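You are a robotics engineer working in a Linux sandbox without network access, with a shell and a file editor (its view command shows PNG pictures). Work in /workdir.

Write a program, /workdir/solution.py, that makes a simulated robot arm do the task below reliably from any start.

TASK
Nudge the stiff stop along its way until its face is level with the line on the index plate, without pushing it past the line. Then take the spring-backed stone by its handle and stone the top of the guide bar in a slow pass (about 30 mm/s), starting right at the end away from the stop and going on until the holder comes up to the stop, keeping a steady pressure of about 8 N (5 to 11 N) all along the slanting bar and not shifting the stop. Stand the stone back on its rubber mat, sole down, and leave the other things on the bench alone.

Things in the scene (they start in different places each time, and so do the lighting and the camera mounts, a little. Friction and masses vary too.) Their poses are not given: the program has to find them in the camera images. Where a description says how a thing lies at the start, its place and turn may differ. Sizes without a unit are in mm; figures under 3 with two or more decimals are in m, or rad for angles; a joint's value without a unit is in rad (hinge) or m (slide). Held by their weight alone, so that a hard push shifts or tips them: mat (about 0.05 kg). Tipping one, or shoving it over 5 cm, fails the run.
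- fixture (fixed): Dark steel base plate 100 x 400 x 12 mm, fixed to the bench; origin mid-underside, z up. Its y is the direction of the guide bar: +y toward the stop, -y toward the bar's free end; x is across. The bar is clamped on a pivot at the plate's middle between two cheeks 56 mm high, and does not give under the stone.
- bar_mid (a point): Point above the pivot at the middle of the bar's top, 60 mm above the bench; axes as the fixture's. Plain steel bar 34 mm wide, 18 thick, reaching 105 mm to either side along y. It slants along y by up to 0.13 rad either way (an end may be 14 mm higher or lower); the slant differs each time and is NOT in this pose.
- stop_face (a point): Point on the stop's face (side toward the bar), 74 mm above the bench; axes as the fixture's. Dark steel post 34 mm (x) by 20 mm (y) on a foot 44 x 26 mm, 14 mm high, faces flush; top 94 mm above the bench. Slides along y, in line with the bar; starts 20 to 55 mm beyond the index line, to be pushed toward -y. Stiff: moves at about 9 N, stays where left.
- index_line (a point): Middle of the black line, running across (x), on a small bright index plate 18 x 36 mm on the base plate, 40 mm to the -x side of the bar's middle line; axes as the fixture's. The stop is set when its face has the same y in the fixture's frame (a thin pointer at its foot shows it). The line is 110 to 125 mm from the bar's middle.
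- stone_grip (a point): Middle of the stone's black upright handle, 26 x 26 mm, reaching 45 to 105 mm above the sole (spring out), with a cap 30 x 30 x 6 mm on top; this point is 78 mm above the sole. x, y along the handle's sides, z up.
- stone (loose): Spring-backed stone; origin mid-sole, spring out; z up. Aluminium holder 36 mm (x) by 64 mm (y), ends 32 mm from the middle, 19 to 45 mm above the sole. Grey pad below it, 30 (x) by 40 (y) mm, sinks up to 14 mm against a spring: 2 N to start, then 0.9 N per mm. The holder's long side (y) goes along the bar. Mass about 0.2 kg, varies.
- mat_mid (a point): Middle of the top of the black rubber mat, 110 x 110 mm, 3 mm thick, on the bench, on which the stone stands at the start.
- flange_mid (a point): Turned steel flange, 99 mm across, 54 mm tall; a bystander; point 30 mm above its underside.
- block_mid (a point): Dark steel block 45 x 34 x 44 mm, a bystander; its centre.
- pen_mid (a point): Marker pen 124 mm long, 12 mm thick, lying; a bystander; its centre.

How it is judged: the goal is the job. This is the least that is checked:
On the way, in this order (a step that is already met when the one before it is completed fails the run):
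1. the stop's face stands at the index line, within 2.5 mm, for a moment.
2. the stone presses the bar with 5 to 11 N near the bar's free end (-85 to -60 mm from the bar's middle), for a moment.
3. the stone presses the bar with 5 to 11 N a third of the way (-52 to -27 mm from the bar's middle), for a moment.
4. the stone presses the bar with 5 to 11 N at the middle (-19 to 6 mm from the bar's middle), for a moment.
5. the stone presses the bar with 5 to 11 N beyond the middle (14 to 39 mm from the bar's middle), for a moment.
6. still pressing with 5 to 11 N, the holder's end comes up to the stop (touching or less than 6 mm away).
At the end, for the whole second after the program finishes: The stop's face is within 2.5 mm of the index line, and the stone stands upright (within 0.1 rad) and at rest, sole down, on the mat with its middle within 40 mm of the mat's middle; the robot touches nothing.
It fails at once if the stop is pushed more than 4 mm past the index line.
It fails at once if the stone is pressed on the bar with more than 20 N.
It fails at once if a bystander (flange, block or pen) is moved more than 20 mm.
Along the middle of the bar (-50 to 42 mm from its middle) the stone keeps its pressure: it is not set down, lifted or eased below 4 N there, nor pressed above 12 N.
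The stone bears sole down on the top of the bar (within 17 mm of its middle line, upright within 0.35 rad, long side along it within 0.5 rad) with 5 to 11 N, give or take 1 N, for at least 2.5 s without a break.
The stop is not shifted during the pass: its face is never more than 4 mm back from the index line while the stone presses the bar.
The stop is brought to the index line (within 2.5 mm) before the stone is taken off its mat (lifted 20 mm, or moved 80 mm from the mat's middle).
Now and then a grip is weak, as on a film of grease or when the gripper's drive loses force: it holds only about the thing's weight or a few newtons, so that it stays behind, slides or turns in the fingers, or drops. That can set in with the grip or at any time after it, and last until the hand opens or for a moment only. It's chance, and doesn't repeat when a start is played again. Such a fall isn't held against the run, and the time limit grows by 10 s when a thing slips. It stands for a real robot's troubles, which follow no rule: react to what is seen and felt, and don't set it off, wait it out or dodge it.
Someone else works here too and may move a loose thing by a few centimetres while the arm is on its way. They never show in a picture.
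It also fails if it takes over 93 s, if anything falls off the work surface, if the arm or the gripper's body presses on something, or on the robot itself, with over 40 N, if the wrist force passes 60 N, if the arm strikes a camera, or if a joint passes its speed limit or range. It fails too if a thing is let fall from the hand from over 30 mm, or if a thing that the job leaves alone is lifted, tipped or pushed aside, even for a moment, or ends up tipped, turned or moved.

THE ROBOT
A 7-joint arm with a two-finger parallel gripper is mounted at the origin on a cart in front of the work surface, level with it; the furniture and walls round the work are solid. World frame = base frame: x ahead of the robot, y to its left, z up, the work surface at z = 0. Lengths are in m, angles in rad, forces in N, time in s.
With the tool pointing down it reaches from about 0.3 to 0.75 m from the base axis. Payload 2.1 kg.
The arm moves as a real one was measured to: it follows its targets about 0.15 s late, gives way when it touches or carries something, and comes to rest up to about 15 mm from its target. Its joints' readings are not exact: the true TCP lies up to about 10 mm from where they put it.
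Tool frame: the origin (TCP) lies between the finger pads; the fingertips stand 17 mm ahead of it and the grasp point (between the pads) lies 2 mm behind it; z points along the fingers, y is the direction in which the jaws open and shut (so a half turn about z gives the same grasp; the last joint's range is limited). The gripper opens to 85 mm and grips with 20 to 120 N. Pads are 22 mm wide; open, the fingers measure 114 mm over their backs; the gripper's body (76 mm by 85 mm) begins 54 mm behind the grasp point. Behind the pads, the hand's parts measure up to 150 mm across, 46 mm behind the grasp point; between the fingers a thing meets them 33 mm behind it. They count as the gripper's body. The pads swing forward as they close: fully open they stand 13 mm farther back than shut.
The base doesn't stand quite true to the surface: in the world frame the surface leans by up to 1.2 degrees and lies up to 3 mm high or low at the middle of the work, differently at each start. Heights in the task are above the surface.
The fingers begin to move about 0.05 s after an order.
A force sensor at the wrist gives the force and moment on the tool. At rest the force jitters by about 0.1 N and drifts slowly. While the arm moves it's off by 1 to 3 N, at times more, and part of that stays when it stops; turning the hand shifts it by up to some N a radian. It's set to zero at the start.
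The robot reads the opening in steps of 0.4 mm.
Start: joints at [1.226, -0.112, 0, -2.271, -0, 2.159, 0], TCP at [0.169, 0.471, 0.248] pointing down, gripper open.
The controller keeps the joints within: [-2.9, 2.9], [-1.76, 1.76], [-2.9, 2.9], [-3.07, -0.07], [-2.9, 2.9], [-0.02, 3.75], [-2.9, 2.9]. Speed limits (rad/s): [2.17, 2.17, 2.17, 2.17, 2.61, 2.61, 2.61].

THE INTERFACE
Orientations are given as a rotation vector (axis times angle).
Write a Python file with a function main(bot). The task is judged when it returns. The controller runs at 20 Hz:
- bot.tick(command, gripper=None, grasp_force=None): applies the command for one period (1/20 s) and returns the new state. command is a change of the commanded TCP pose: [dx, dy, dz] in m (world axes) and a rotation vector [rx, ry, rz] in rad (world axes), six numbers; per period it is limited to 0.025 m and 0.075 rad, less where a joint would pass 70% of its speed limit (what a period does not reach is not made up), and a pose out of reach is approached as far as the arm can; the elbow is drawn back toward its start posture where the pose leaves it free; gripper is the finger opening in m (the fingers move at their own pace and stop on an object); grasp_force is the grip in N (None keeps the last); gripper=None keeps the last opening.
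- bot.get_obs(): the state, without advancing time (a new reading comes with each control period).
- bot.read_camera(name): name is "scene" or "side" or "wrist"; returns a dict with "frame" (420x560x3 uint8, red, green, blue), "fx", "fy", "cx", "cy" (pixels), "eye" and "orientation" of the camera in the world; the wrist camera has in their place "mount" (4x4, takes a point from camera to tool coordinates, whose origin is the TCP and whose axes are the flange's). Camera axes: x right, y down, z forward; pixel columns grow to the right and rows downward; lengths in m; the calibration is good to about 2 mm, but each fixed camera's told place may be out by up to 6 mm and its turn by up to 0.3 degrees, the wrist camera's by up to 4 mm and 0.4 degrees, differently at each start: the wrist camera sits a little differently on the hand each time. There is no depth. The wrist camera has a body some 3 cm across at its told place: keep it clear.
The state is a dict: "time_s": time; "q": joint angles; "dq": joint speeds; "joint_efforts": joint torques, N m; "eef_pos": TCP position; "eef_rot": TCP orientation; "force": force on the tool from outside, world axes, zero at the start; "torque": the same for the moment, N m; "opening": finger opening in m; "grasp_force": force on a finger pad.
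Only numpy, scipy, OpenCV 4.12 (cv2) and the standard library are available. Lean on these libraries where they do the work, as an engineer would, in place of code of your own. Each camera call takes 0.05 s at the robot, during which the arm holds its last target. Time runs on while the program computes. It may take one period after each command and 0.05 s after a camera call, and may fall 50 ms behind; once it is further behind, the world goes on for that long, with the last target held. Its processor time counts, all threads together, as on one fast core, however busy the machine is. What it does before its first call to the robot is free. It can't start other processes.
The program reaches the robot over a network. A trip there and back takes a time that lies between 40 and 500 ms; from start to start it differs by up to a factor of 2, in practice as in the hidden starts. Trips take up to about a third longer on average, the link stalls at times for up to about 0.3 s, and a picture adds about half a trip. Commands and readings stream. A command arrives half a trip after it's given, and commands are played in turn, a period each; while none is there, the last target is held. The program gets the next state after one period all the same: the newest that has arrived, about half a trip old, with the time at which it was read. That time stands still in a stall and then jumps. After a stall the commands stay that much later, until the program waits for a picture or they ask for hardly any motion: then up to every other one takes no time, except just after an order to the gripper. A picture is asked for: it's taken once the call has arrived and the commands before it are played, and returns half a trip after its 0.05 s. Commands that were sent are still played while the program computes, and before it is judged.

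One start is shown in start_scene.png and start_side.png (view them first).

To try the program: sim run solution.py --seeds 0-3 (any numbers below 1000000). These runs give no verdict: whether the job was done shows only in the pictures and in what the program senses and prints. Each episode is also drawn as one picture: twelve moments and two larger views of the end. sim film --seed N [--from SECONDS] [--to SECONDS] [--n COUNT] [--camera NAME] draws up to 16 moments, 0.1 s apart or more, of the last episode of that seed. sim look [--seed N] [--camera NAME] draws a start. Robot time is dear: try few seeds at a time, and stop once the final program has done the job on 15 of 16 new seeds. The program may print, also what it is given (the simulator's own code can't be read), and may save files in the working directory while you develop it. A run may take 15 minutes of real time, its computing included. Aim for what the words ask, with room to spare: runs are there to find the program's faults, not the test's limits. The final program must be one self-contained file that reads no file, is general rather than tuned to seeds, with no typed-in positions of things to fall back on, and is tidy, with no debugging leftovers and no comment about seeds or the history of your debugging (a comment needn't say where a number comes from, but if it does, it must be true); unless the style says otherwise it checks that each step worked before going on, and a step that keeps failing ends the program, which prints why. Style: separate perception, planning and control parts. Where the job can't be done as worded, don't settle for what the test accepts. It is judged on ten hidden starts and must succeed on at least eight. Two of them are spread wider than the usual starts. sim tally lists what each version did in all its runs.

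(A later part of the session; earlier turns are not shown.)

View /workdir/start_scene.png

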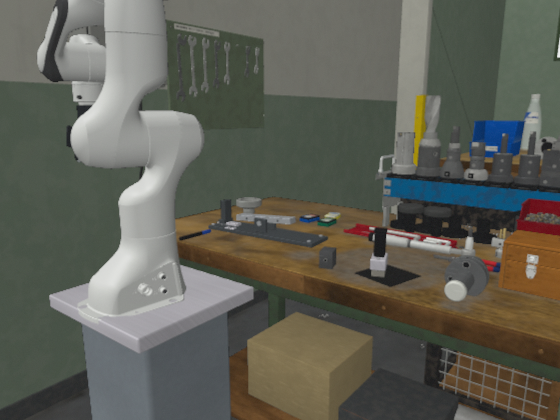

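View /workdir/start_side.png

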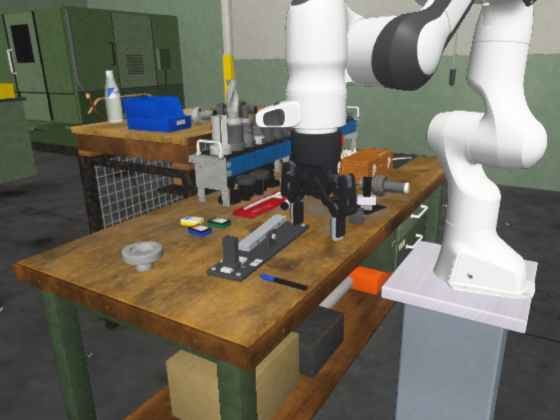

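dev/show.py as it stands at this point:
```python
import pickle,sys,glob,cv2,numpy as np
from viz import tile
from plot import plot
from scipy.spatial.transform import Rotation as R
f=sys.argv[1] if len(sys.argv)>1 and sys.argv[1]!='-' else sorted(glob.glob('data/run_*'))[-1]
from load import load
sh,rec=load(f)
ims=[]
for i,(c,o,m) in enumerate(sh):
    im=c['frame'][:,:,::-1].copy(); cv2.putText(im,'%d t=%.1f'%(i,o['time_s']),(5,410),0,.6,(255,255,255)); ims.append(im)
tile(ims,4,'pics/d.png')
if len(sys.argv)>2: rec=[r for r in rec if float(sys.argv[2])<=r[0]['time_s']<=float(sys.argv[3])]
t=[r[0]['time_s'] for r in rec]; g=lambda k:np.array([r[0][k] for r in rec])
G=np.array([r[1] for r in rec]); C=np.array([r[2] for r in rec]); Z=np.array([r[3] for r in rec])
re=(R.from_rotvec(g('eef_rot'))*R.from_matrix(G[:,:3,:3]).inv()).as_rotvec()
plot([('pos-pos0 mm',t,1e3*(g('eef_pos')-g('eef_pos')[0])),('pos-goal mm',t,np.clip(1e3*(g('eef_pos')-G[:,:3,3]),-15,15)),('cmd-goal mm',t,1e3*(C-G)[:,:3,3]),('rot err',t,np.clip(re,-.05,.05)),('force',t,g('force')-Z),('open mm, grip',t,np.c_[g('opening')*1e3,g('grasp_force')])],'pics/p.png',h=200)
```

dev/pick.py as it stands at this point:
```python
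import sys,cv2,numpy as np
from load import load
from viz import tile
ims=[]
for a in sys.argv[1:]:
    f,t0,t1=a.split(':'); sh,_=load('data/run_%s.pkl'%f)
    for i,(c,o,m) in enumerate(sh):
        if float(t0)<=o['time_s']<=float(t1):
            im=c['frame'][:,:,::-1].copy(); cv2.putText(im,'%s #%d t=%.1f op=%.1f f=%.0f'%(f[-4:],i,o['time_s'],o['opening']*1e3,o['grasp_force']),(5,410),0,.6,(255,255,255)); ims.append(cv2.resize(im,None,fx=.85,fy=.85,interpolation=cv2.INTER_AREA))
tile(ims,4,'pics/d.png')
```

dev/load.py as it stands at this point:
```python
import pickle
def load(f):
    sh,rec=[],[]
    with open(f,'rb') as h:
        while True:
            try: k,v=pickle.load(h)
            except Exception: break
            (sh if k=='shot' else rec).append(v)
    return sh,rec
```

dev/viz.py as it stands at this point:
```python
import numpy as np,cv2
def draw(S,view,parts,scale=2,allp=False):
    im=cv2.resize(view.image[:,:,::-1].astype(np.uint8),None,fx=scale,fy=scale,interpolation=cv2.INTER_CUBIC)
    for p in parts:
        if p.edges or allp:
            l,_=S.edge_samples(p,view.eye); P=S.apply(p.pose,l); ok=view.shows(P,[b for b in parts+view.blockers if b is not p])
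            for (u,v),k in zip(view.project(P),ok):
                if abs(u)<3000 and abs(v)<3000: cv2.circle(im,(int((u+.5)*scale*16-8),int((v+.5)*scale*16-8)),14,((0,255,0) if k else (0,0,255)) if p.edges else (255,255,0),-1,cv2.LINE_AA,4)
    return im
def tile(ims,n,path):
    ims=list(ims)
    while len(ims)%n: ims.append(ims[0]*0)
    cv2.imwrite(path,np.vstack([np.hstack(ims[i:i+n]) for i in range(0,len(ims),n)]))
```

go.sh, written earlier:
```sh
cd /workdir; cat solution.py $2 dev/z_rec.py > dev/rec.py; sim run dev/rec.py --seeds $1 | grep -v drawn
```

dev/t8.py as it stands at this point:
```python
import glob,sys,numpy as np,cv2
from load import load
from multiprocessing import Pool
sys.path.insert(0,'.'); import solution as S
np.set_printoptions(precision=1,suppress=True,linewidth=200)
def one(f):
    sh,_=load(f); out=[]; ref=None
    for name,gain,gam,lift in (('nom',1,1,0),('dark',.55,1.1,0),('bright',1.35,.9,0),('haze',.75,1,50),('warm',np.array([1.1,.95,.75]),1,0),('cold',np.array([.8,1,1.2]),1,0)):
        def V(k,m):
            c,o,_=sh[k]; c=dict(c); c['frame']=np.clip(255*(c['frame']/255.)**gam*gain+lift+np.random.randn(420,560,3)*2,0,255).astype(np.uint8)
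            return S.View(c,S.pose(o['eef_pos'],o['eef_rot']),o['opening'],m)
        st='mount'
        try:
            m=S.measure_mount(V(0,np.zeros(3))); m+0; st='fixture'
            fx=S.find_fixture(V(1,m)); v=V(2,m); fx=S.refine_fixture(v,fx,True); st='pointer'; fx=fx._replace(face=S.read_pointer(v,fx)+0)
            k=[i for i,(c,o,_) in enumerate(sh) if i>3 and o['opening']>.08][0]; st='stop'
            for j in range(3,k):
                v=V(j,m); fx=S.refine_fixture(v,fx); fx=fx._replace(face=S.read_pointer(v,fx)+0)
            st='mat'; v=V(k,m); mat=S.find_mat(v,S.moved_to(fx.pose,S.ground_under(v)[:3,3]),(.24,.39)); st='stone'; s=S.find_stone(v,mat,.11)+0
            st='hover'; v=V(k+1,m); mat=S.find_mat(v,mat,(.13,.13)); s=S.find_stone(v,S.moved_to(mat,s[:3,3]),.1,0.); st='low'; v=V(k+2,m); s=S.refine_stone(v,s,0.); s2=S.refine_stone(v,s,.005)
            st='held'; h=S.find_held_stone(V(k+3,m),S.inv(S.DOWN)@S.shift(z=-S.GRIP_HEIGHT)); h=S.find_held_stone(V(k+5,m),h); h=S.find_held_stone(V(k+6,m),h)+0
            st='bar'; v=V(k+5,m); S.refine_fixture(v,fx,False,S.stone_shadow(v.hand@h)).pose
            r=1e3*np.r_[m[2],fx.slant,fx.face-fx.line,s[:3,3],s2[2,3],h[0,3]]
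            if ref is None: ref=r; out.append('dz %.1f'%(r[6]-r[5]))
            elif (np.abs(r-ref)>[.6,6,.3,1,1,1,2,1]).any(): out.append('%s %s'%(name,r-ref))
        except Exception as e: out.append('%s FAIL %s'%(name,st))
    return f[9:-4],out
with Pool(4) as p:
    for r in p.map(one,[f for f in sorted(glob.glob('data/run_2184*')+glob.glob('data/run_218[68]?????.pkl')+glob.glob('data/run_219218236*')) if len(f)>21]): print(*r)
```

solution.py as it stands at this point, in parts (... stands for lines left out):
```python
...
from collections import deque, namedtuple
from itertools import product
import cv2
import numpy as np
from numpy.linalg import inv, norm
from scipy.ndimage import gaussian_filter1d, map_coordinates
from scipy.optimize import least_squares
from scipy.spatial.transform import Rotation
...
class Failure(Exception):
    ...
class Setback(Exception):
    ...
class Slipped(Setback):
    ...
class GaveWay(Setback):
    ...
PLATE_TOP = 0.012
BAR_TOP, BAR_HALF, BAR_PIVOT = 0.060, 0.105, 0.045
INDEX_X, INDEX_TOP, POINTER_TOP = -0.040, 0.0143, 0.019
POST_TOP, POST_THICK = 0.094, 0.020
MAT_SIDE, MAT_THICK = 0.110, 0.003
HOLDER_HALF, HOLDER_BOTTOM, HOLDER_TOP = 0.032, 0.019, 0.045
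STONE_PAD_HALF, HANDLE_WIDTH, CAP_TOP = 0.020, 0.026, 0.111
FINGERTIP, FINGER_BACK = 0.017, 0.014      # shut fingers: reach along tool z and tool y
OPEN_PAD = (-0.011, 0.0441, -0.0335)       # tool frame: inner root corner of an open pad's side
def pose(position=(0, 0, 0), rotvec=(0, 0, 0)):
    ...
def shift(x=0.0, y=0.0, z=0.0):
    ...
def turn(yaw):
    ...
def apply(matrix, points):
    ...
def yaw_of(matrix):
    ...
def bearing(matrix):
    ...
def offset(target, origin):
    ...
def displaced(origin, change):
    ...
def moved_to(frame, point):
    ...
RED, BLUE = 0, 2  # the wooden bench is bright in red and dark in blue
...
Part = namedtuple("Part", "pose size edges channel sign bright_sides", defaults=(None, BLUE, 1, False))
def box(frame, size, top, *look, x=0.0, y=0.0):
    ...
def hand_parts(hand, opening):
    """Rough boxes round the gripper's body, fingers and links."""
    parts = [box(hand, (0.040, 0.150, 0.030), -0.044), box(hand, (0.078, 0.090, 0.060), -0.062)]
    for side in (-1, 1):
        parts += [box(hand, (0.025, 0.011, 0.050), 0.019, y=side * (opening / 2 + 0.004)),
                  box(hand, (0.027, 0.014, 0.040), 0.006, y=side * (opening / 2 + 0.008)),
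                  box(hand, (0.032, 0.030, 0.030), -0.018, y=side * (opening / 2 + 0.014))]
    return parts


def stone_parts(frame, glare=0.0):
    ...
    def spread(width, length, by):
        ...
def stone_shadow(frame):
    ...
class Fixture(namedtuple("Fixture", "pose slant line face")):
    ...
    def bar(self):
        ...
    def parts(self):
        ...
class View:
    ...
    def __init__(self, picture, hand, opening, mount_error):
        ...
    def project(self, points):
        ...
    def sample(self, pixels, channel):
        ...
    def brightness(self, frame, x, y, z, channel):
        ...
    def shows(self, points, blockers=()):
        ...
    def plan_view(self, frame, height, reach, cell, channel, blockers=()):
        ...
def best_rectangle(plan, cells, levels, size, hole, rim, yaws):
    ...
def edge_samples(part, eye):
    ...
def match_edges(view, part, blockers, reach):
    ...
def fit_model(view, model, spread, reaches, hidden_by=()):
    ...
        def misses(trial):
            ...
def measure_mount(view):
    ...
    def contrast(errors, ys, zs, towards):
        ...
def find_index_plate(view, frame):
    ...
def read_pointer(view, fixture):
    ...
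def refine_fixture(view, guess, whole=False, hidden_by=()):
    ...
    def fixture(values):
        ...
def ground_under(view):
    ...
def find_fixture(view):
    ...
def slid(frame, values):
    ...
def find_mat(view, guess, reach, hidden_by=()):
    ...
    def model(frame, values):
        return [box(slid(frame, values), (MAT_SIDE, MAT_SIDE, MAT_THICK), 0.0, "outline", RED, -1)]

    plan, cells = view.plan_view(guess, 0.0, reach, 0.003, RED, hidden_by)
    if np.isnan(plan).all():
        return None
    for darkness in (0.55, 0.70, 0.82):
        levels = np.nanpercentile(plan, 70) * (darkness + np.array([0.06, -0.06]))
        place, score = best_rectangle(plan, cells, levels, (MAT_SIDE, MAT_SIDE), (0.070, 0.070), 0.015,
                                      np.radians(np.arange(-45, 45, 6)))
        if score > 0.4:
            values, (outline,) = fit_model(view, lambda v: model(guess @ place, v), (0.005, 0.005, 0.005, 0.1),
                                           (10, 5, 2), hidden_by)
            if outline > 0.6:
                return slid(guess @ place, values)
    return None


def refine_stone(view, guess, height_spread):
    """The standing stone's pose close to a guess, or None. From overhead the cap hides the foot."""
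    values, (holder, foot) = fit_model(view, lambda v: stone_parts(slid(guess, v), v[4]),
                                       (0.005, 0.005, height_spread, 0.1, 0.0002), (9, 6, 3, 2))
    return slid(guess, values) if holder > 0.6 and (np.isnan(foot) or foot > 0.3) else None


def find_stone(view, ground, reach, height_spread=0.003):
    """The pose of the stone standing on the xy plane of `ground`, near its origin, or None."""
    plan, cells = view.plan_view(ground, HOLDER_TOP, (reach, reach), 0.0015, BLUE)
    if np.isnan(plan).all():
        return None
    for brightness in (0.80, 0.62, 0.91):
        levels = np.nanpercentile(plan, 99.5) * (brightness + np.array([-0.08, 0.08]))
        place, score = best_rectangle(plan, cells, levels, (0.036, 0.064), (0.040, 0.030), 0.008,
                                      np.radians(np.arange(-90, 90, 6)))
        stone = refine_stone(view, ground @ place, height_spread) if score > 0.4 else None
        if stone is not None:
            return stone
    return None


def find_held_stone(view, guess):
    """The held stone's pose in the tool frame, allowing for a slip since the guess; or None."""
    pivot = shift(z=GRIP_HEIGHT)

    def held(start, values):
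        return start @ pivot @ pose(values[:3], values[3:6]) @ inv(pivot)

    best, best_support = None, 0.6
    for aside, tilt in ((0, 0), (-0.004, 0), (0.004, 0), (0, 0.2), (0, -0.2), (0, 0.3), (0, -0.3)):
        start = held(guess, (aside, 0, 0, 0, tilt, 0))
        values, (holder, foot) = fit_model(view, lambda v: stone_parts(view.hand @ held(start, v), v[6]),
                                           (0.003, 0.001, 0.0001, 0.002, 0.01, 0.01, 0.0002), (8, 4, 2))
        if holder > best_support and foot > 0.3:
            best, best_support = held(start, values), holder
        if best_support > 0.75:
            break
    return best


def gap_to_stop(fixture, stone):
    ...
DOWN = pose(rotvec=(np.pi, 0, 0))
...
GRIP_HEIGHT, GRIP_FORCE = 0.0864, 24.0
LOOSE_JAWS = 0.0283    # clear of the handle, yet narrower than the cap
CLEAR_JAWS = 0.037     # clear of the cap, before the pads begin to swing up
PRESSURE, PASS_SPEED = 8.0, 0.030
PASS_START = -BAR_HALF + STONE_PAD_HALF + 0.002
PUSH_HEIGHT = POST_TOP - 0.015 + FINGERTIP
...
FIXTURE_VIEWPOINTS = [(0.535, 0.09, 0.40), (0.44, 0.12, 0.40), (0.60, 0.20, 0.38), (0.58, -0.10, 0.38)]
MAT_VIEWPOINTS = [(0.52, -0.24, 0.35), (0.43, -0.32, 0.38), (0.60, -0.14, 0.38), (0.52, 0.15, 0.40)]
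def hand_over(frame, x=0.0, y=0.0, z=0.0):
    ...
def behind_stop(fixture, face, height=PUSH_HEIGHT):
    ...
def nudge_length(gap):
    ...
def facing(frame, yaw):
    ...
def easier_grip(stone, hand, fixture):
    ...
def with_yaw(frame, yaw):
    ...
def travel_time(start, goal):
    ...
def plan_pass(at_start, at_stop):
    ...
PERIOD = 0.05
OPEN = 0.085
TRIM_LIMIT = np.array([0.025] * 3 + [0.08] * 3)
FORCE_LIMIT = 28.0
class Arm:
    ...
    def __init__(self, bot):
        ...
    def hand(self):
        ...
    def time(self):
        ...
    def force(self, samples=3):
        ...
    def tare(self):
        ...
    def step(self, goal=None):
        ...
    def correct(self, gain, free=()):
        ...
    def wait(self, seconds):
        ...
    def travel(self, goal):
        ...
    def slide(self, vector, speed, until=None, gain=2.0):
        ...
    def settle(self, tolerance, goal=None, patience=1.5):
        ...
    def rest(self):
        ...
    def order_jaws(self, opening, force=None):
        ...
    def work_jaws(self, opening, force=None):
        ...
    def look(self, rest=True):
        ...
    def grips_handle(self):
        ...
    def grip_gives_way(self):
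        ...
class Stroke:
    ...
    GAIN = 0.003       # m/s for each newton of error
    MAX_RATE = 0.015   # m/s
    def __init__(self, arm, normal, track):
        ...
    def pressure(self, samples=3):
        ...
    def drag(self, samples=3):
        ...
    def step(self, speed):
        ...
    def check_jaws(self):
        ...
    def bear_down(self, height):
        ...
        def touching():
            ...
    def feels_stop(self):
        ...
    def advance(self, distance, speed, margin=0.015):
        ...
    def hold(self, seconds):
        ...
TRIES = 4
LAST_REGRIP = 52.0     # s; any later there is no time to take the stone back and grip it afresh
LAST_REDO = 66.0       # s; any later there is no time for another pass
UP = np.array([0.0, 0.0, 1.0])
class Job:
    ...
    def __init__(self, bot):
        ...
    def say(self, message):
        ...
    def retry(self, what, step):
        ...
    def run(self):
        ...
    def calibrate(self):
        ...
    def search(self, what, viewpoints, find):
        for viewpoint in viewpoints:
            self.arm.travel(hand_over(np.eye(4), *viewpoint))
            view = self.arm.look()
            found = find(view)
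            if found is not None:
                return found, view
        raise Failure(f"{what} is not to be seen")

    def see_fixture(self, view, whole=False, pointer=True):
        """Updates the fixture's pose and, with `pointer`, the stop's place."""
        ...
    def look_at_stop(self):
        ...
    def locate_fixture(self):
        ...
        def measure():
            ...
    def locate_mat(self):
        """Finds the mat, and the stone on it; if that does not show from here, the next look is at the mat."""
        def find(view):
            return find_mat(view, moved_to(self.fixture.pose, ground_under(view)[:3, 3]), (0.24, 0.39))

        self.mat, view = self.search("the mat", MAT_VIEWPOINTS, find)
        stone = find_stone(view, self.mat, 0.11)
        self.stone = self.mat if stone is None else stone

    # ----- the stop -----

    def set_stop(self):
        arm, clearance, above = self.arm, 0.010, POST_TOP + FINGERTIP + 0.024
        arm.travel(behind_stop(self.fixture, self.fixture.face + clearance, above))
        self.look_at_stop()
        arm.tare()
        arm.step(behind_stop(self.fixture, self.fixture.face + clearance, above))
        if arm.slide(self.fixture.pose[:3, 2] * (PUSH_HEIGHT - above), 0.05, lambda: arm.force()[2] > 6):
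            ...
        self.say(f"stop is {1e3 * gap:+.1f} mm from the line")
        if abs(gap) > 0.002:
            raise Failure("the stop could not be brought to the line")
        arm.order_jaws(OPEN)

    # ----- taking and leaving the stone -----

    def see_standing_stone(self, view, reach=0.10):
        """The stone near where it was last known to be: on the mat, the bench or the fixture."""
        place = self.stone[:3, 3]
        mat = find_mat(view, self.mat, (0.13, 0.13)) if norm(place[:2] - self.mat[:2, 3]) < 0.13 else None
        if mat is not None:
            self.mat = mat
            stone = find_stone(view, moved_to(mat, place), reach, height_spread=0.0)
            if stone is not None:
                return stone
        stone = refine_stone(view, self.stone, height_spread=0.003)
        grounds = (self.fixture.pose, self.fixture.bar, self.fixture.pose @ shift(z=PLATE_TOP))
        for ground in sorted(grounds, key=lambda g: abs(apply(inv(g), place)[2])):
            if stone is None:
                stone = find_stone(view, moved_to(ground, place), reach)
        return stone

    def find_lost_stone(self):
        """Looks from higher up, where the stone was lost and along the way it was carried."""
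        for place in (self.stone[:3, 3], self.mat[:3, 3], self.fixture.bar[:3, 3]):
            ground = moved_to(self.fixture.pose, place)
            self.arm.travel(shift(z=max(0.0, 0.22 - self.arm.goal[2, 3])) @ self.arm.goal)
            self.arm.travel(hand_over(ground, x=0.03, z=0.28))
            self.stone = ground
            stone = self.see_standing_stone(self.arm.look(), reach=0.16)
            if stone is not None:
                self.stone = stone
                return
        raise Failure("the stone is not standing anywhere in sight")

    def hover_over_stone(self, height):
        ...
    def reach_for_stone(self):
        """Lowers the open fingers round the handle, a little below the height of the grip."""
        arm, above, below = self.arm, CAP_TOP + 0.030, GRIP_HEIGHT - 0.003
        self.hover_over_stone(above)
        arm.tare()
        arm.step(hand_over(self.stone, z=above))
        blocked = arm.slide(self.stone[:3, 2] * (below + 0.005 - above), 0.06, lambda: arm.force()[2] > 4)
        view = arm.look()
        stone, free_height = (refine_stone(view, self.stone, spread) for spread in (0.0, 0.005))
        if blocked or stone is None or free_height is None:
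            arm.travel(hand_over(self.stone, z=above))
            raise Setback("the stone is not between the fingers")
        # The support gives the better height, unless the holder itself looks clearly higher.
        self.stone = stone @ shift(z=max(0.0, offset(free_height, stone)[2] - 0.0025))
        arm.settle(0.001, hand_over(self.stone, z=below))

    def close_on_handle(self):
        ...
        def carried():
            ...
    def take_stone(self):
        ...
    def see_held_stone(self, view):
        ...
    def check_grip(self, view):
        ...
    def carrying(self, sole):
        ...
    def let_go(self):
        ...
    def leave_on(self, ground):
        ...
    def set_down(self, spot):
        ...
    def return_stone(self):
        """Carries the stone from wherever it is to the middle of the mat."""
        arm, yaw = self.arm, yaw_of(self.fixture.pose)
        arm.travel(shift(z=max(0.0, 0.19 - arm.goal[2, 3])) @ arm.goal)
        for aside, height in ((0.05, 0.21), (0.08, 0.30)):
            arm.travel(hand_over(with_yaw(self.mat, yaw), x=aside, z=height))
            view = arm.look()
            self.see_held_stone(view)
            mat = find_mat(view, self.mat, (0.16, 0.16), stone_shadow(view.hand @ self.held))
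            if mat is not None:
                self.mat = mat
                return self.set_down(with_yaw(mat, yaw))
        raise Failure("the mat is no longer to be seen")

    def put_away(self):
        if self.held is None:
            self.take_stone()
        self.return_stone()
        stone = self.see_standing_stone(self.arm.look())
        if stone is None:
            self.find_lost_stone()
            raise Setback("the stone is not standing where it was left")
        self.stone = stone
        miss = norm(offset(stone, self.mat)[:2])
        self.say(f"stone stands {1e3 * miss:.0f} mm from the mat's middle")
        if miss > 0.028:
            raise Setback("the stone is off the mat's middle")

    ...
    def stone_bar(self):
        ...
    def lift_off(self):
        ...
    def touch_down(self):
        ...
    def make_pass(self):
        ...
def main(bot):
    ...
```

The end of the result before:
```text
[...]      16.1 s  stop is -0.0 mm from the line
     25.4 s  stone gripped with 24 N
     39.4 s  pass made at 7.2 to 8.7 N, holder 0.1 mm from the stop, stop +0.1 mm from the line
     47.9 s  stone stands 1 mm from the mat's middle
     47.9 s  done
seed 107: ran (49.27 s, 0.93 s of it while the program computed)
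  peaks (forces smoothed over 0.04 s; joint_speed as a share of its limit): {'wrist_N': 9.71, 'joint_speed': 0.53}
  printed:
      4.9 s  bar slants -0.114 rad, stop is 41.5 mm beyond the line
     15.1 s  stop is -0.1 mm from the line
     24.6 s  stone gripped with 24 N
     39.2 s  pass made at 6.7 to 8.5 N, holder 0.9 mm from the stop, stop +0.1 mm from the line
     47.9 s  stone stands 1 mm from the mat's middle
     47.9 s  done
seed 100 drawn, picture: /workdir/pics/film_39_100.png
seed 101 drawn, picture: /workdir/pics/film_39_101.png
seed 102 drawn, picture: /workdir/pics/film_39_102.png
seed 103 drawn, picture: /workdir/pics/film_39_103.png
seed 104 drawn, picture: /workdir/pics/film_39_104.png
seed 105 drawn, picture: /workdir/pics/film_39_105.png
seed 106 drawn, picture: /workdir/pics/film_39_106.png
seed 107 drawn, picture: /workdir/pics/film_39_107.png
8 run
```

```bash
cd /workdir; sim film --seed 103 --from 16 --to 30 --n 16 --camera wrist
```

View /workdir/pics/film_39_103.png

```text
picture: /workdir/pics/part_1_103.png
```

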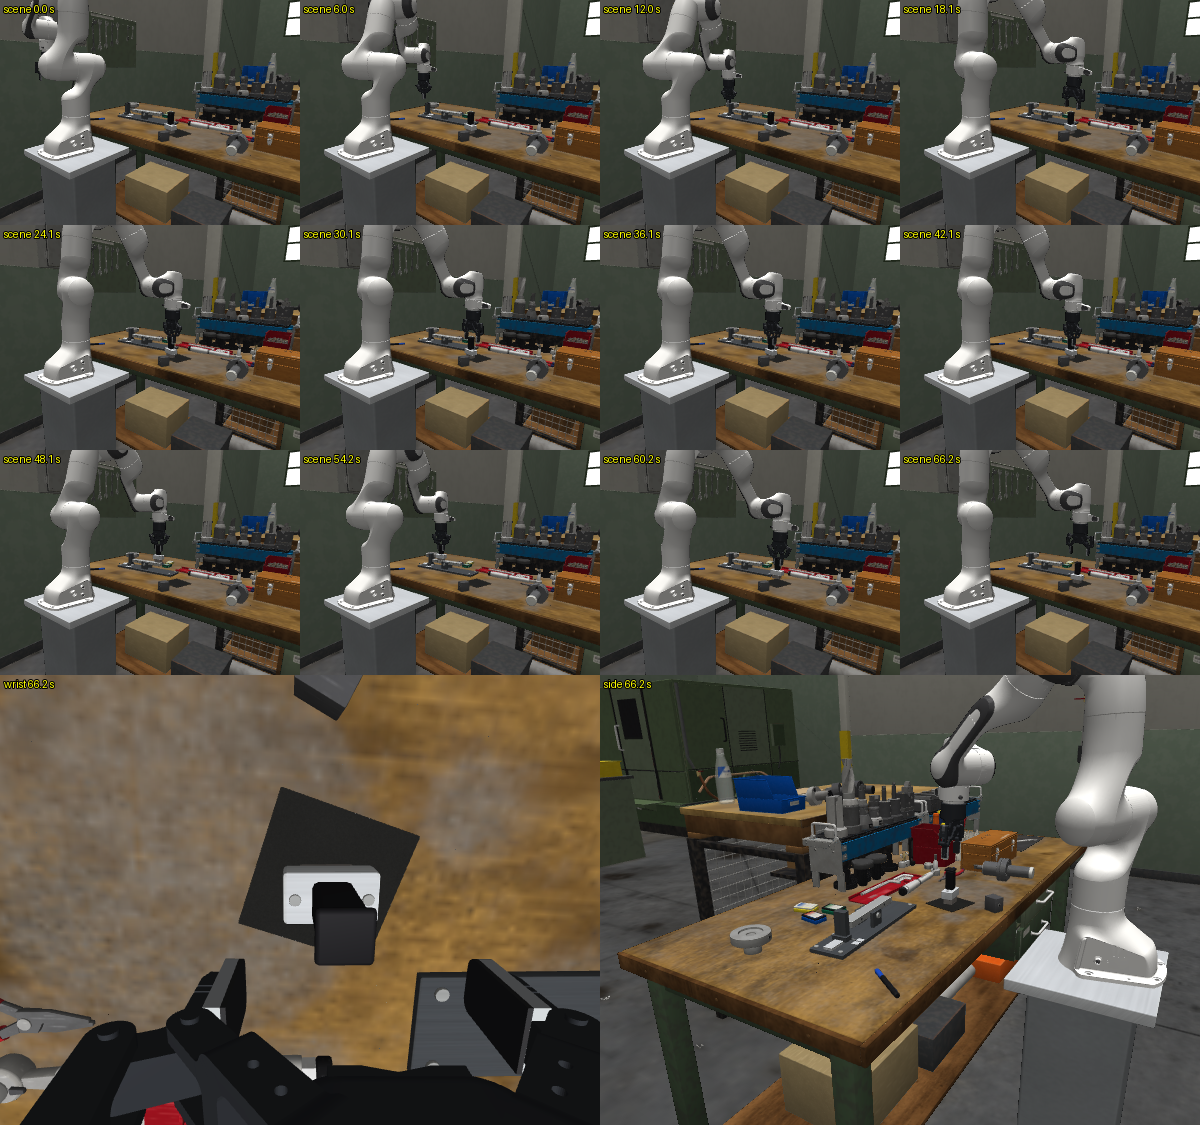

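```bash
cd /workdir; bash dev/go.sh 103 | cut -c1-250; f=$(ls -t data/run_* | head -1); n=${f:9:-4}; python3 dev/show.py $f 17 40; python3 dev/pick.py $n:15:40
```

View /workdir/pics/d.png

View /workdir/pics/p.png

```text
seed 103: ran (66.88 s, 1.06 s of it while the program computed)
  peaks (forces smoothed over 0.04 s; joint_speed as a share of its limit): {'wrist_N': 9.81, 'joint_speed': 0.46}
  printed:
    data/run_220759831.pkl
      4.7 s  bar slants -0.015 rad, stop is 30.1 mm beyond the line
     14.5 s  stop is +0.4 mm from the line
     18.9 s  the stone is not where it was expected   weak fits: n5[0.81 0.48]
     27.7 s  setback: the fingers did not get a firm hold of the handle   weak fits: n5[1.   0.57]
     37.2 s  setback: the fingers did not get a firm hold of the handle   weak fits: n5[1.   0.55]
            hand in stone [ 1.3   0.38 87.8 ] held [-0.83 -0.34 86.39  0.18 -0.83  0.86]
     43.4 s  stone gripped with 25 N
            stone on bar [  1.98 -83.61  -6.05  -6.08   0.26   9.31] F [-1.96  0.77  7.31] held [-1.47 -1.89] grip 25.1
            stone on bar [ -0.38  82.26  -6.15   4.43 -10.49   0.59] F [-0.79 -1.71  8.35] held [-1.48 -1.83] grip 25.0
            stone on bar [ 1.14 83.91 -7.36  1.77 -9.12  1.04] F [-0.8  -1.95  8.16] held [-1.5  -1.73] grip 25.4
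     57.1 s  pass made at 6.9 to 9.0 N, holder 0.7 mm from the stop, stop +0.6 mm from the line
     65.5 s  stone stands 1 mm from the mat's middle
     65.5 s  done
1 run
```

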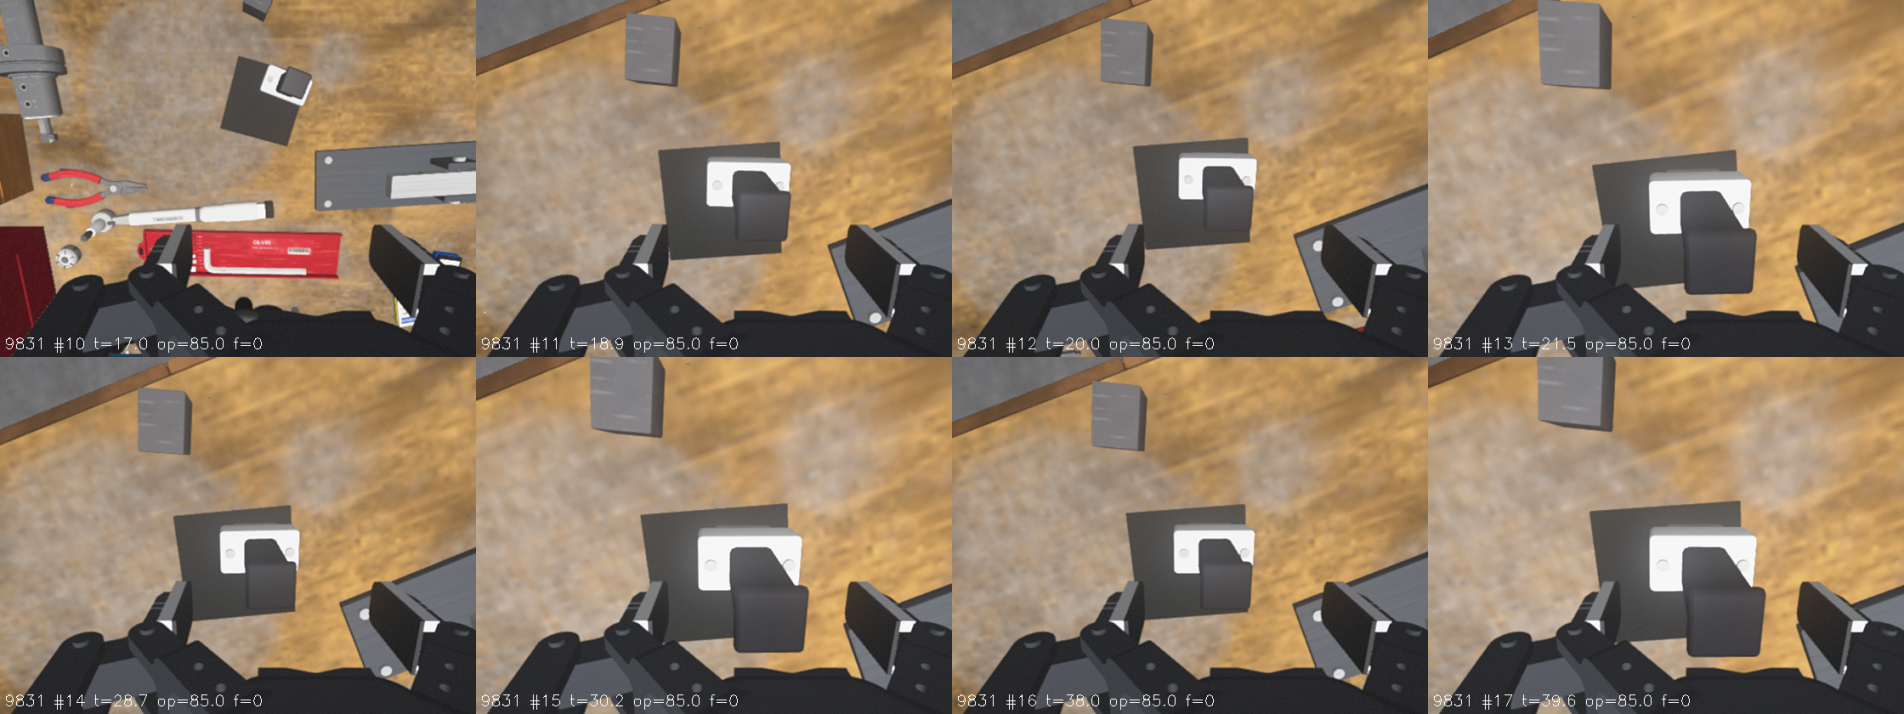

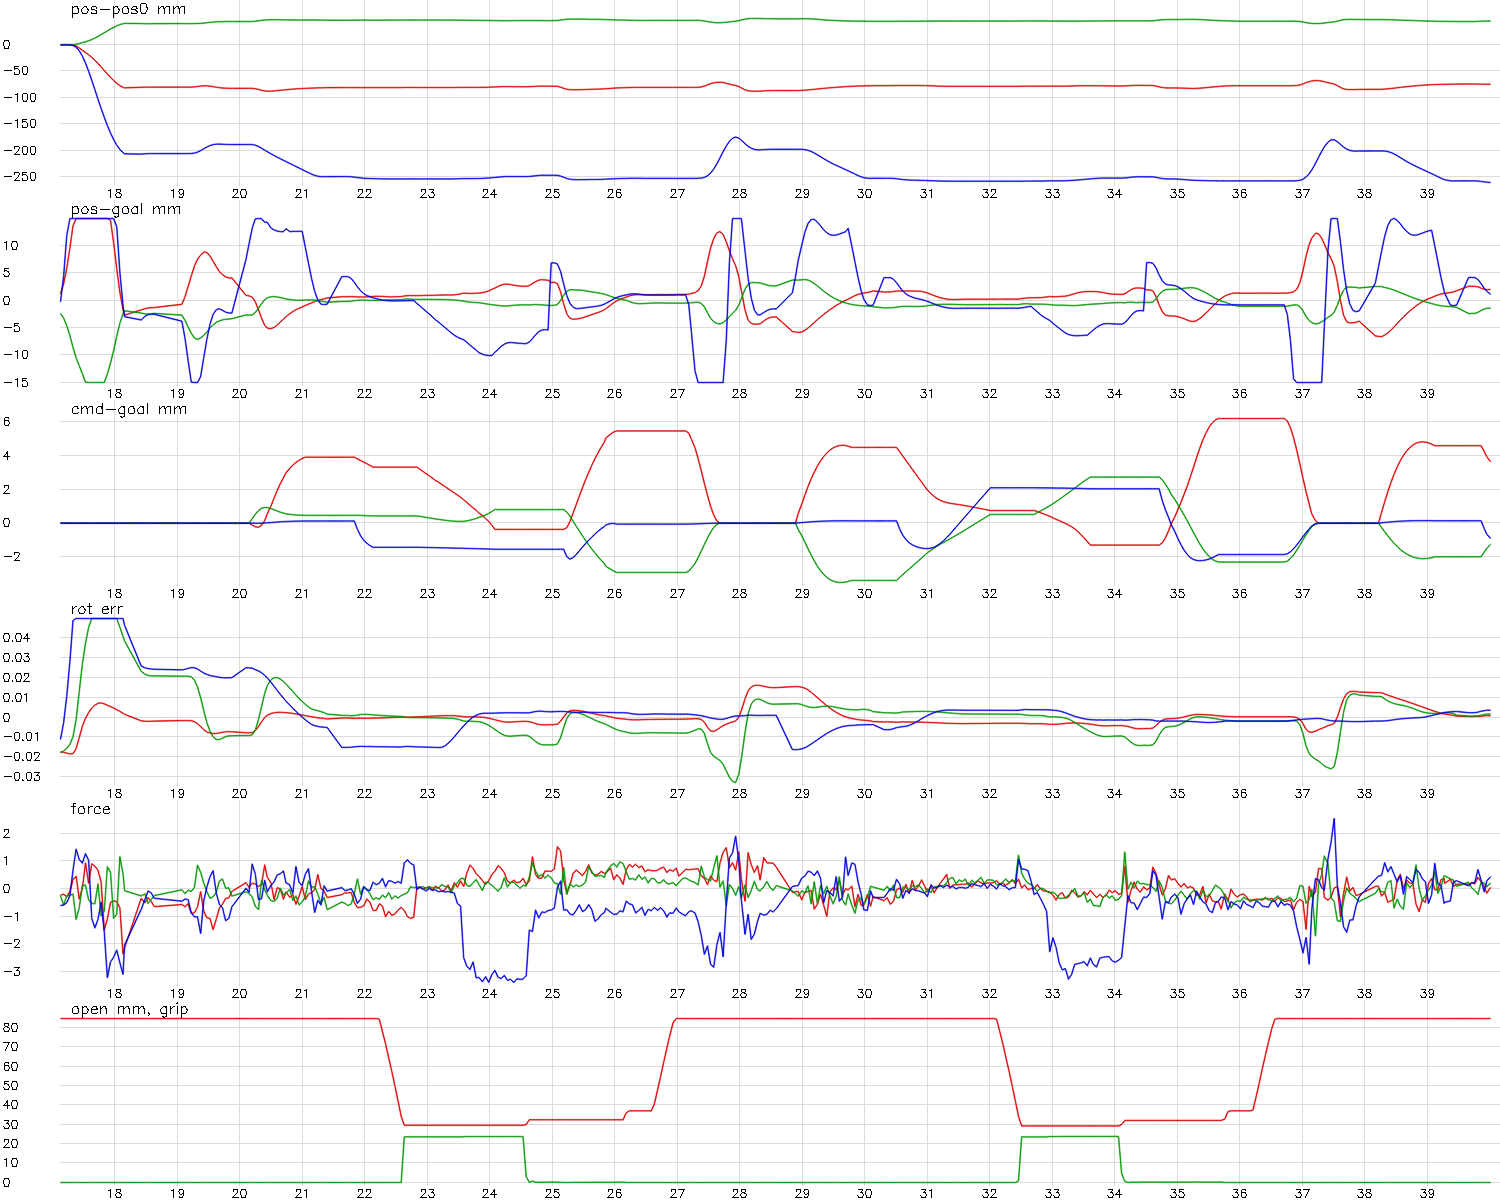

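```bash
cd /workdir; cat > dev/t10.py <<'E'
import glob,sys,numpy as np,cv2
from load import load
from viz import *
from multiprocessing import Pool
sys.path.insert(0,'.'); import solution as S
np.set_printoptions(precision=1,suppress=True,linewidth=200,floatmode='fixed',sign=' ')
def one(f):
    sh,rec=load(f); m=sh[1][2]; V=lambda k:S.View(sh[k][0],S.pose(sh[k][1]['eef_pos'],sh[k][1]['eef_rot']),sh[k][1]['opening'],m)
    fx=S.refine_fixture(V(2),S.find_fixture(V(1)),True); k0=[i for i,(c,o,_) in enumerate(sh) if i>3 and o['opening']>.08][0]
    kg=[i for i,(c,o,_) in enumerate(sh) if i>k0 and .025<o['opening']<.027][0]
    v=V(k0); mat=S.find_mat(v,S.moved_to(fx.pose,S.ground_under(v)[:3,3]),(.24,.39)); s=S.find_stone(v,mat,.11); m0=mat
    tg=sh[kg][1]['time_s']; rr=[r for r in rec if tg-2.5<r[0]['time_s']<tg and .0275<r[0]['opening']<.029]
    fz=np.array([r[0]['force'][2] for r in rr]); z=np.array([r[0]['eef_pos'][2] for r in rr]); 
    c=np.nonzero(fz<np.median(fz[:8])-.9)[0]; truth=(z[c[0]] if len(c) else np.nan)-S.GRIP_HEIGHT
    out=[];ims=[]
    for k in list(range(k0+1,kg)):
        v=V(k); ma=S.find_mat(v,m0,(.13,.13)); st=S.find_stone(v,S.moved_to(m0,s[:3,3]),.1,.005)
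        if st is None: st=S.refine_stone(v,s,.005)
        if st is None: out.append(None); continue
        s=st; mb=S.find_mat(v,m0,(.13,.13),S.stone_shadow(st))
        h=lambda M: np.nan if M is None else S.moved_to(M,st[:3,3])[2,3]
        out.append(1e3*(np.array([h(ma),h(mb),st[2,3]])-truth))
        if '220759' in f: ims.append(draw(S,v,[S.box(ma,(.11,.11,.003),0,'outline')],2)[200:700,300:900])
    if ims: tile(ims,3,'pics/d.png')
    return f[9:-4],*out
with Pool(4) as p:
    for r in p.map(one,[f for f in sorted(glob.glob('data/run_2184*')+glob.glob('data/run_218[68]?????.pkl')+glob.glob('data/run_219218236*')+glob.glob('data/run_2207*')) if len(f)>21]): print(*r)
E
echo "per view: [mat, mat with stone masked, holder] minus touch, mm"; OMP_NUM_THREADS=1 python3 dev/t10.py
```

View /workdir/pics/d.png

```text
per view: [mat, mat with stone masked, holder] minus touch, mm
218446790 [-0.0 -0.1  1.8] [ 0.2  0.1  0.7]
218446794 [ 1.0  0.8  4.2] [ 0.7  0.7  1.8]
218446800 [-0.1 -0.1  3.0] [-0.0  nan  1.8]
218447388 [-0.0 -0.1  1.8] [ 0.3  0.3  1.0]
218683393 [-0.1 -0.1  2.4] [ 0.9  0.8  1.4]
218683762 [-0.8 -0.9  1.8] [ 0.1  0.1  1.1]
218684242 [-0.7 -0.7  3.1] [-0.4 -0.5  1.4]
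218685219 [ 0.7  0.5  1.8] [ 0.9  0.9  1.5]
218854416 [ 0.3  0.3  1.8] [ 0.8  0.8  0.3]
218865804 [-0.3 -0.3  1.5] [ 0.2  0.3 -0.0]
218875659 [ 0.5  0.5  2.3] [ 0.5  0.4  3.2]
218880548 [-0.7 -0.7  2.6] [-0.2 -0.2  0.8]
219218236 [-0.3 -0.3  2.0] [-0.1 -0.1  0.6]
220759831 [ 19.7   nan   2.7] [ 9.6  nan  3.0] [ 1.4  nan  1.4] [ 6.7  nan  3.1] [ 1.4  nan  1.5] [ 1.6  nan  3.0] [ 1.5  nan  2.1]
```

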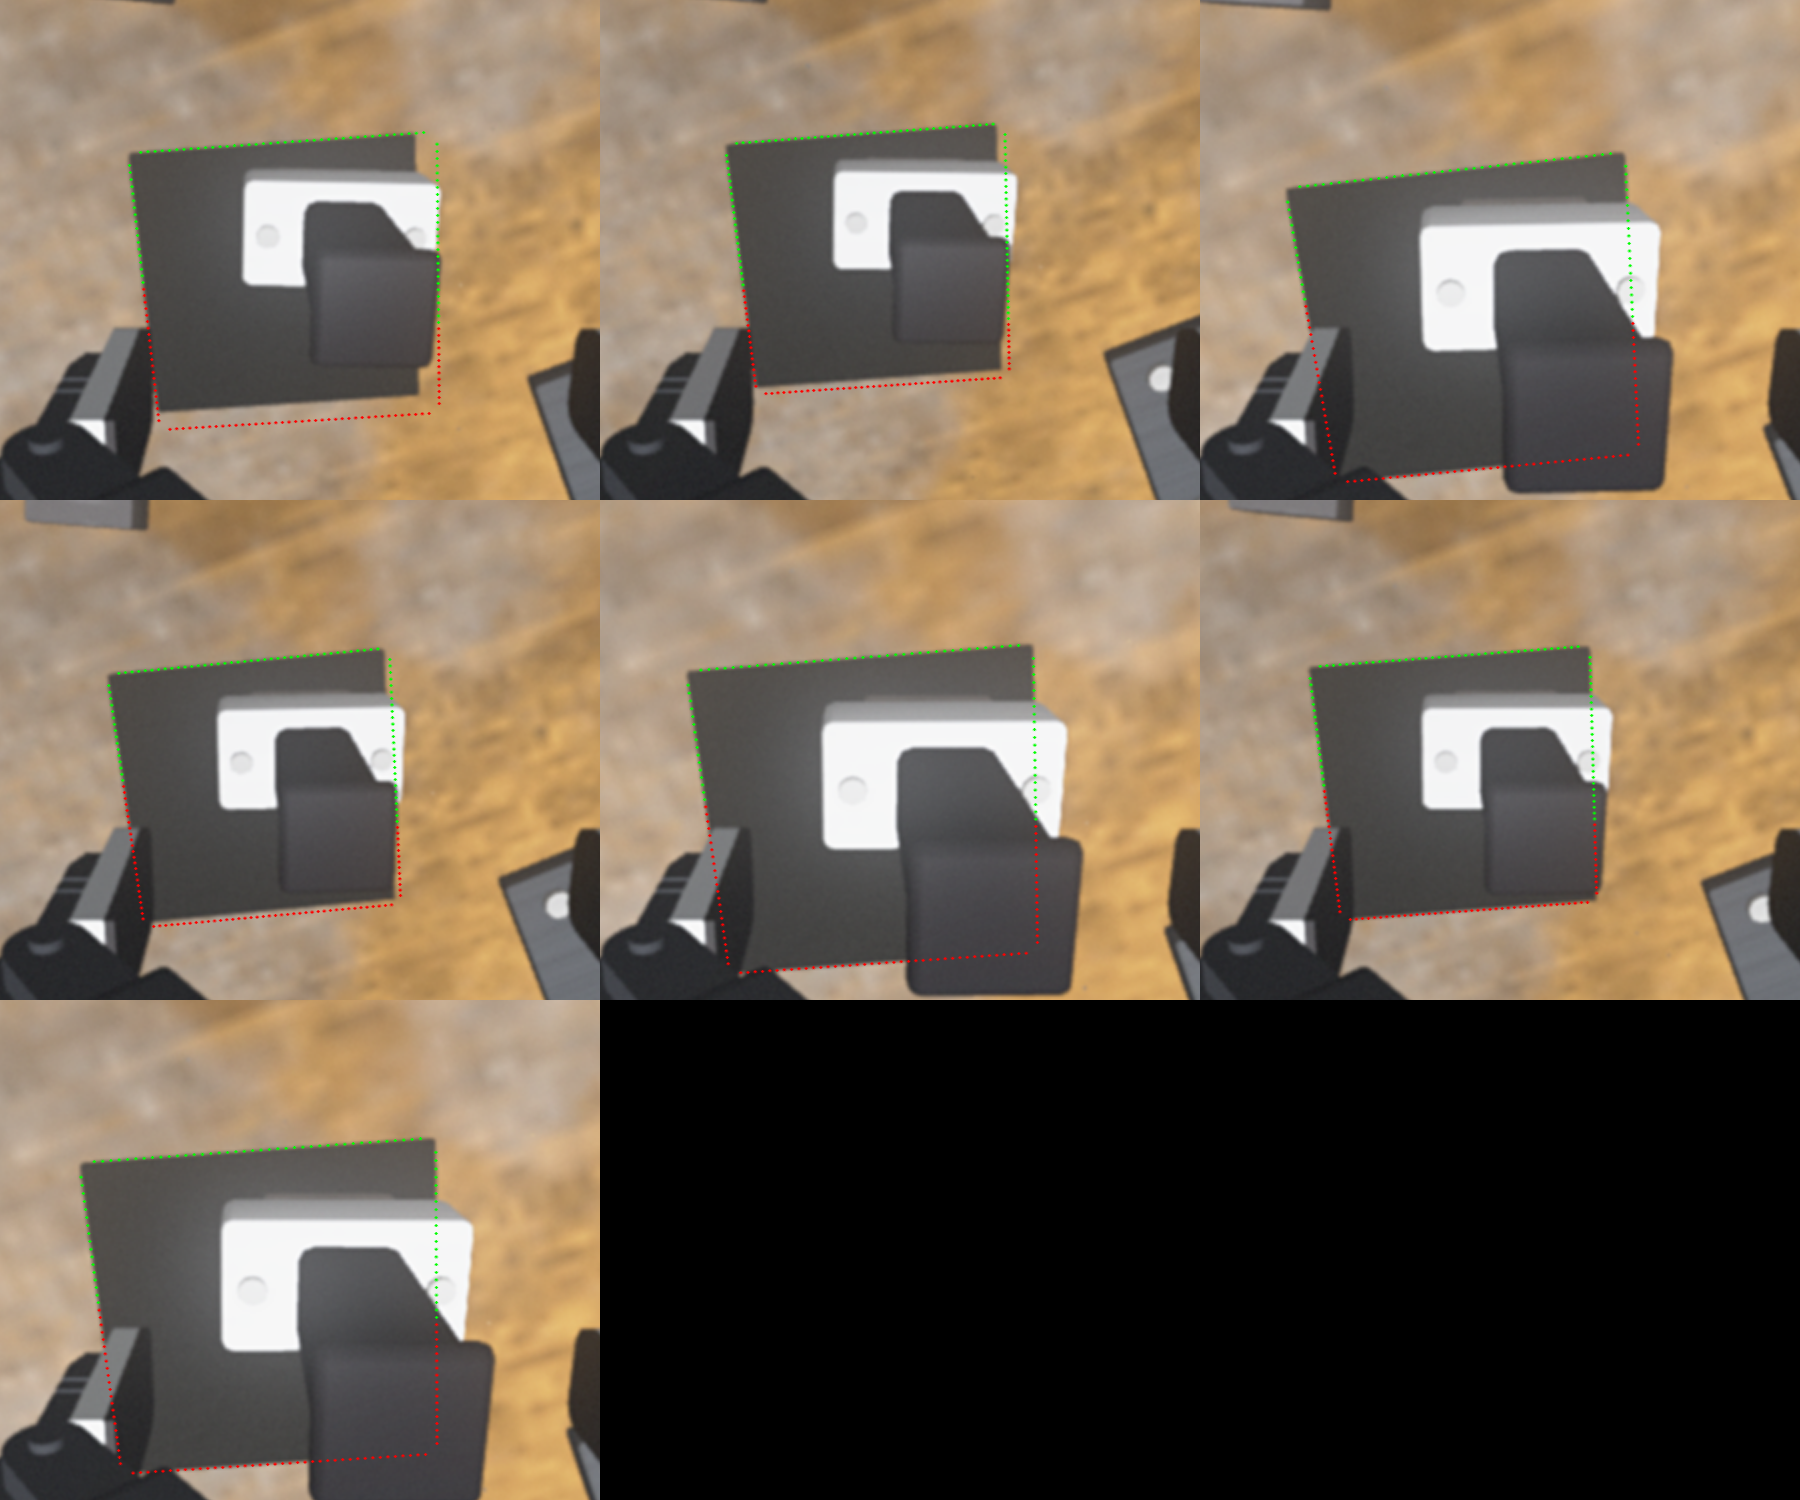

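```bash
cd /workdir; python3 - <<'E'
s=open('solution.py').read()
def rep(a,b):
    global s
    assert s.count(a)==1,(s.count(a),a); s=s.replace(a,b)
def between(a,b,new):
    global s
    i=s.index(a); j=s.index(b,i); s=s[:i]+new+s[j:]
rep("    parts = [box(hand, (0.040, 0.150, 0.030), -0.044), box(hand, (0.078, 0.090, 0.060), -0.062)]","    parts = [box(hand, (0.050, 0.090, 0.050), -0.068)]")
rep("y=side * (opening / 2 + 0.014))]","y=side * (opening / 2 + 0.014)),\n                  box(hand, (0.040, 0.075, 0.030), -0.042, y=side * (opening / 2 + 0.025))]")
rep("        if score > 0.4:\n            values, (outline,)","        if score > 0.2:\n            values, (outline,)")
rep("def refine_stone(view, guess, height_spread):","def refine_stone(view, guess, height_spread=0.004):")
rep("def find_stone(view, ground, reach, height_spread=0.003):","def find_stone(view, ground, reach):")
rep("refine_stone(view, ground @ place, height_spread) if","refine_stone(view, ground @ place) if")
rep('''def find_held_stone''','''def measure_stone(view, guess, mat):
    """The standing stone's pose from close by, with its height good enough for gripping; or None.

    The holder looks up to about 3 mm nearer than it is; within that range the mat's height counts.
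    """
    stone = refine_stone(view, guess)
    if stone is None:
        return None
    mat = find_mat(view, mat, (0.13, 0.13), stone_shadow(stone)) if is_near(stone, mat) else None
    excess = 0.0012 if mat is None else np.clip(apply(inv(mat), stone[:3, 3])[2], 0.0002, 0.0026)
    return refine_stone(view, stone @ shift(z=-excess), height_spread=0.0)


def is_near(stone, mat):
    return norm(stone[:2, 3] - mat[:2, 3]) < MAT_SIDE


def find_held_stone''')
between("    def see_standing_stone","    def find_lost_stone",'''    def see_standing_stone(self, view, reach=0.10):
        """The stone near where it was last known to be: on the mat, the bench or the fixture."""
        place, plate = self.stone[:3, 3], self.fixture.pose @ shift(z=PLATE_TOP)
        stone = refine_stone(view, self.stone)
        for ground in sorted((self.mat, plate, self.fixture.bar), key=lambda g: abs(apply(inv(g), place)[2])):
            if stone is None:
                stone = find_stone(view, moved_to(ground, place), reach)
        return stone

''')
between("        view = arm.look()\n        stone, free_height","        arm.settle(0.001, hand_over(self.stone, z=below))",'''        stone = None if blocked else measure_stone(arm.look(), self.stone, self.mat)
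        if stone is None:
            arm.travel(hand_over(self.stone, z=above))
            raise Setback("the stone is not between the fingers")
        self.stone = stone
''')
between("        stone = self.see_standing_stone(self.arm.look())\n        if stone is None:\n            self.find_lost_stone()\n            raise","        miss = ",'''        view = self.arm.look()
        stone = self.see_standing_stone(view)
        if stone is None:
            self.find_lost_stone()
            raise Setback("the stone is not standing where it was left")
        mat = find_mat(view, self.mat, (0.13, 0.13), stone_shadow(stone))
        self.stone, self.mat = stone, self.mat if mat is None else mat
''')
rep('''        stone = find_stone(view, self.mat, 0.11)
        self.stone = self.mat if stone is None else stone
''','''        stone = find_stone(view, self.mat, 0.11)
        mat = None if stone is None else find_mat(view, self.mat, (0.13, 0.13), stone_shadow(stone))
        self.mat = self.mat if mat is None else mat
        self.stone = self.mat if stone is None else stone
''')
# one helper for both uses
rep('''        mat = None if stone is None else find_mat(view, self.mat, (0.13, 0.13), stone_shadow(stone))
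        self.mat = self.mat if mat is None else mat
        self.stone = self.mat if stone is None else stone
''','''        self.stone = self.mat
        if stone is not None:
            self.see_mat_under(view, stone)

    def see_mat_under(self, view, stone):
        """Notes the standing stone and measures the mat again, leaving out what the stone hides."""
        self.stone = stone
        mat = find_mat(view, self.mat, (0.13, 0.13), stone_shadow(stone))
        if mat is not None:
            self.mat = mat
''')
rep('''        mat = find_mat(view, self.mat, (0.13, 0.13), stone_shadow(stone))
        self.stone, self.mat = stone, self.mat if mat is None else mat
''','''        self.see_mat_under(view, stone)
''')
rep("below + 0.005 - above","below + 0.003 - above")
open('solution.py','w').write(s)

t=open('dev/t10.py').read()
i=t.index("    out=[];ims=[]"); j=t.index("with Pool")
t=t[:i]+'''    out=[]
    for k in list(range(k0+1,kg)):
        v=V(k); low=v.hand[2,3]-truth<.11
        st=S.measure_stone(v,s,m0) if low else S.refine_stone(v,s)
        if st is None: out.append('miss'); st=S.find_stone(v,S.moved_to(m0,s[:3,3]),.1)
        s=st; mb=S.find_mat(v,m0,(.13,.13),S.stone_shadow(st))
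        out.append(('LOW' if low else '')+str(1e3*(np.array([np.nan if mb is None else S.moved_to(mb,st[:3,3])[2,3],st[2,3]])-truth)))
    g=S.find_held_stone(V(kg),S.inv(S.DOWN)@S.shift(z=-S.GRIP_HEIGHT)); ok=[]
    for k in range(kg,len(sh)-2):
        v=V(k); h=S.find_held_stone(v,g); ok.append(h is not None)
        if k>kg+1: ok.append(S.refine_fixture(v,fx,False,S.stone_shadow(v.hand@g)) is not None)
    v=V(len(sh)-2); ok.append(S.find_mat(v,m0,(.16,.16),S.stone_shadow(v.hand@g)) is not None)
    return f[9:-4],*out,all(ok)
'''+t[j:]
open('dev/t10.py','w').write(t)
t=open('dev/t8.py').read()
t=t.replace("mat=S.find_mat(v,mat,(.13,.13)); s=S.find_stone(v,S.moved_to(mat,s[:3,3]),.1,0.); st='low'; v=V(k+2,m); s=S.refine_stone(v,s,0.); s2=S.refine_stone(v,s,.005)","s=S.find_stone(v,S.moved_to(mat,s[:3,3]),.1); st='low'; v=V(k+2,m); s=S.measure_stone(v,s,mat); s2=s+0")
open('dev/t8.py','w').write(t)
E
OMP_NUM_THREADS=1 python3 dev/t10.py;  OMP_NUM_THREADS=1 python3 dev/t8.py
```

```text
218446790 [-0.1  2.0] LOW[ 0.1  0.1] True
218446794 [ 0.8  4.3] LOW[ 0.8  0.8] True
218446800 [ 0.4  2.9] LOW[ 0.7  0.7] True
218447388 [-0.1  1.9] LOW[ 0.3  0.3] True
218683393 [-0.8  2.3] LOW[ 0.7  0.7] True
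218683762 [-0.9  1.8] LOW[-0.1 -0.1] True
218684242 [ 0.5  3.2] LOW[ 1.7  1.5] True
218685219 [-0.7  1.9] LOW[-0.9  0.5] True
218854416 [ 0.3  1.8] LOW[ 0.5  0.5] True
218865804 [-0.3  1.6] LOW[ 0.2 -0.0] True
218875659 [ 0.8  2.4] LOW[ 0.8  0.7] True
218880548 [-0.7  2.4] LOW[-0.1 -0.1] True
219218236 [-0.2  2.1] LOW[ 0.2  0.2] False
220759831 [ 0.5  2.8] [ 0.7  2.9] LOW[ nan  0.7] [ 0.7  3.1] LOW[ 4.7  1.6] [ 0.9  2.9] LOW[ 1.2  1.2] True
218446790 ['dz 0.0']
218446794 ['dz 0.0', 'bright [-0.4 15.5 -1.4 -0.  -0.7  1.1  1.1 -0.2]', 'cold [ 0.   1.6 -0.5 -0.1 -0.1  0.1  0.1 -0.1]']
218446800 ['dz 0.0', 'bright [-0.8 -3.   0.1 -0.1  0.3  0.6  0.6 -0.2]']
218447388 ['dz 0.0']
218683393 ['dz 0.0', 'bright [ -0.6 -25.5  -0.4  -0.2  -0.3   0.3   0.3  -0.3]']
218683762 ['dz 0.0', 'bright [-0.4 13.  -1.1 -0.1 -0.3  0.4  0.4 -0.2]']
218684242 ['dz 0.0', 'bright [ 0.   0.3 -0.6  0.1 -0.3 -0.5 -0.5 -0.3]']
218685219 ['dz 0.0', 'bright [-0.4 20.3 -0.1  0.2  0.3  0.4  0.4 -0.4]']
218854416 ['dz 0.0', 'bright [-0.1 11.8 -1.1  0.3 -0.3 -0.7 -0.7 -0.3]']
218865804 ['dz 0.0', 'bright [-1.1 -2.3 -0.2 -0.7  0.1  1.4  1.4 -0.2]']
218875659 ['dz 0.0', 'bright [ 0.  -7.7 -1.8 -0.4 -1.5  0.2  0.2 -0.1]']
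218880548 ['dz 0.0', 'bright [-0.4 -3.2 -0.5 -0.2  0.1  0.3  0.3 -0.1]']
219218236 ['dz 0.0', 'bright [-0.6 -4.6 -0.  -0.   0.5  0.6  0.6 -0.1]']
```

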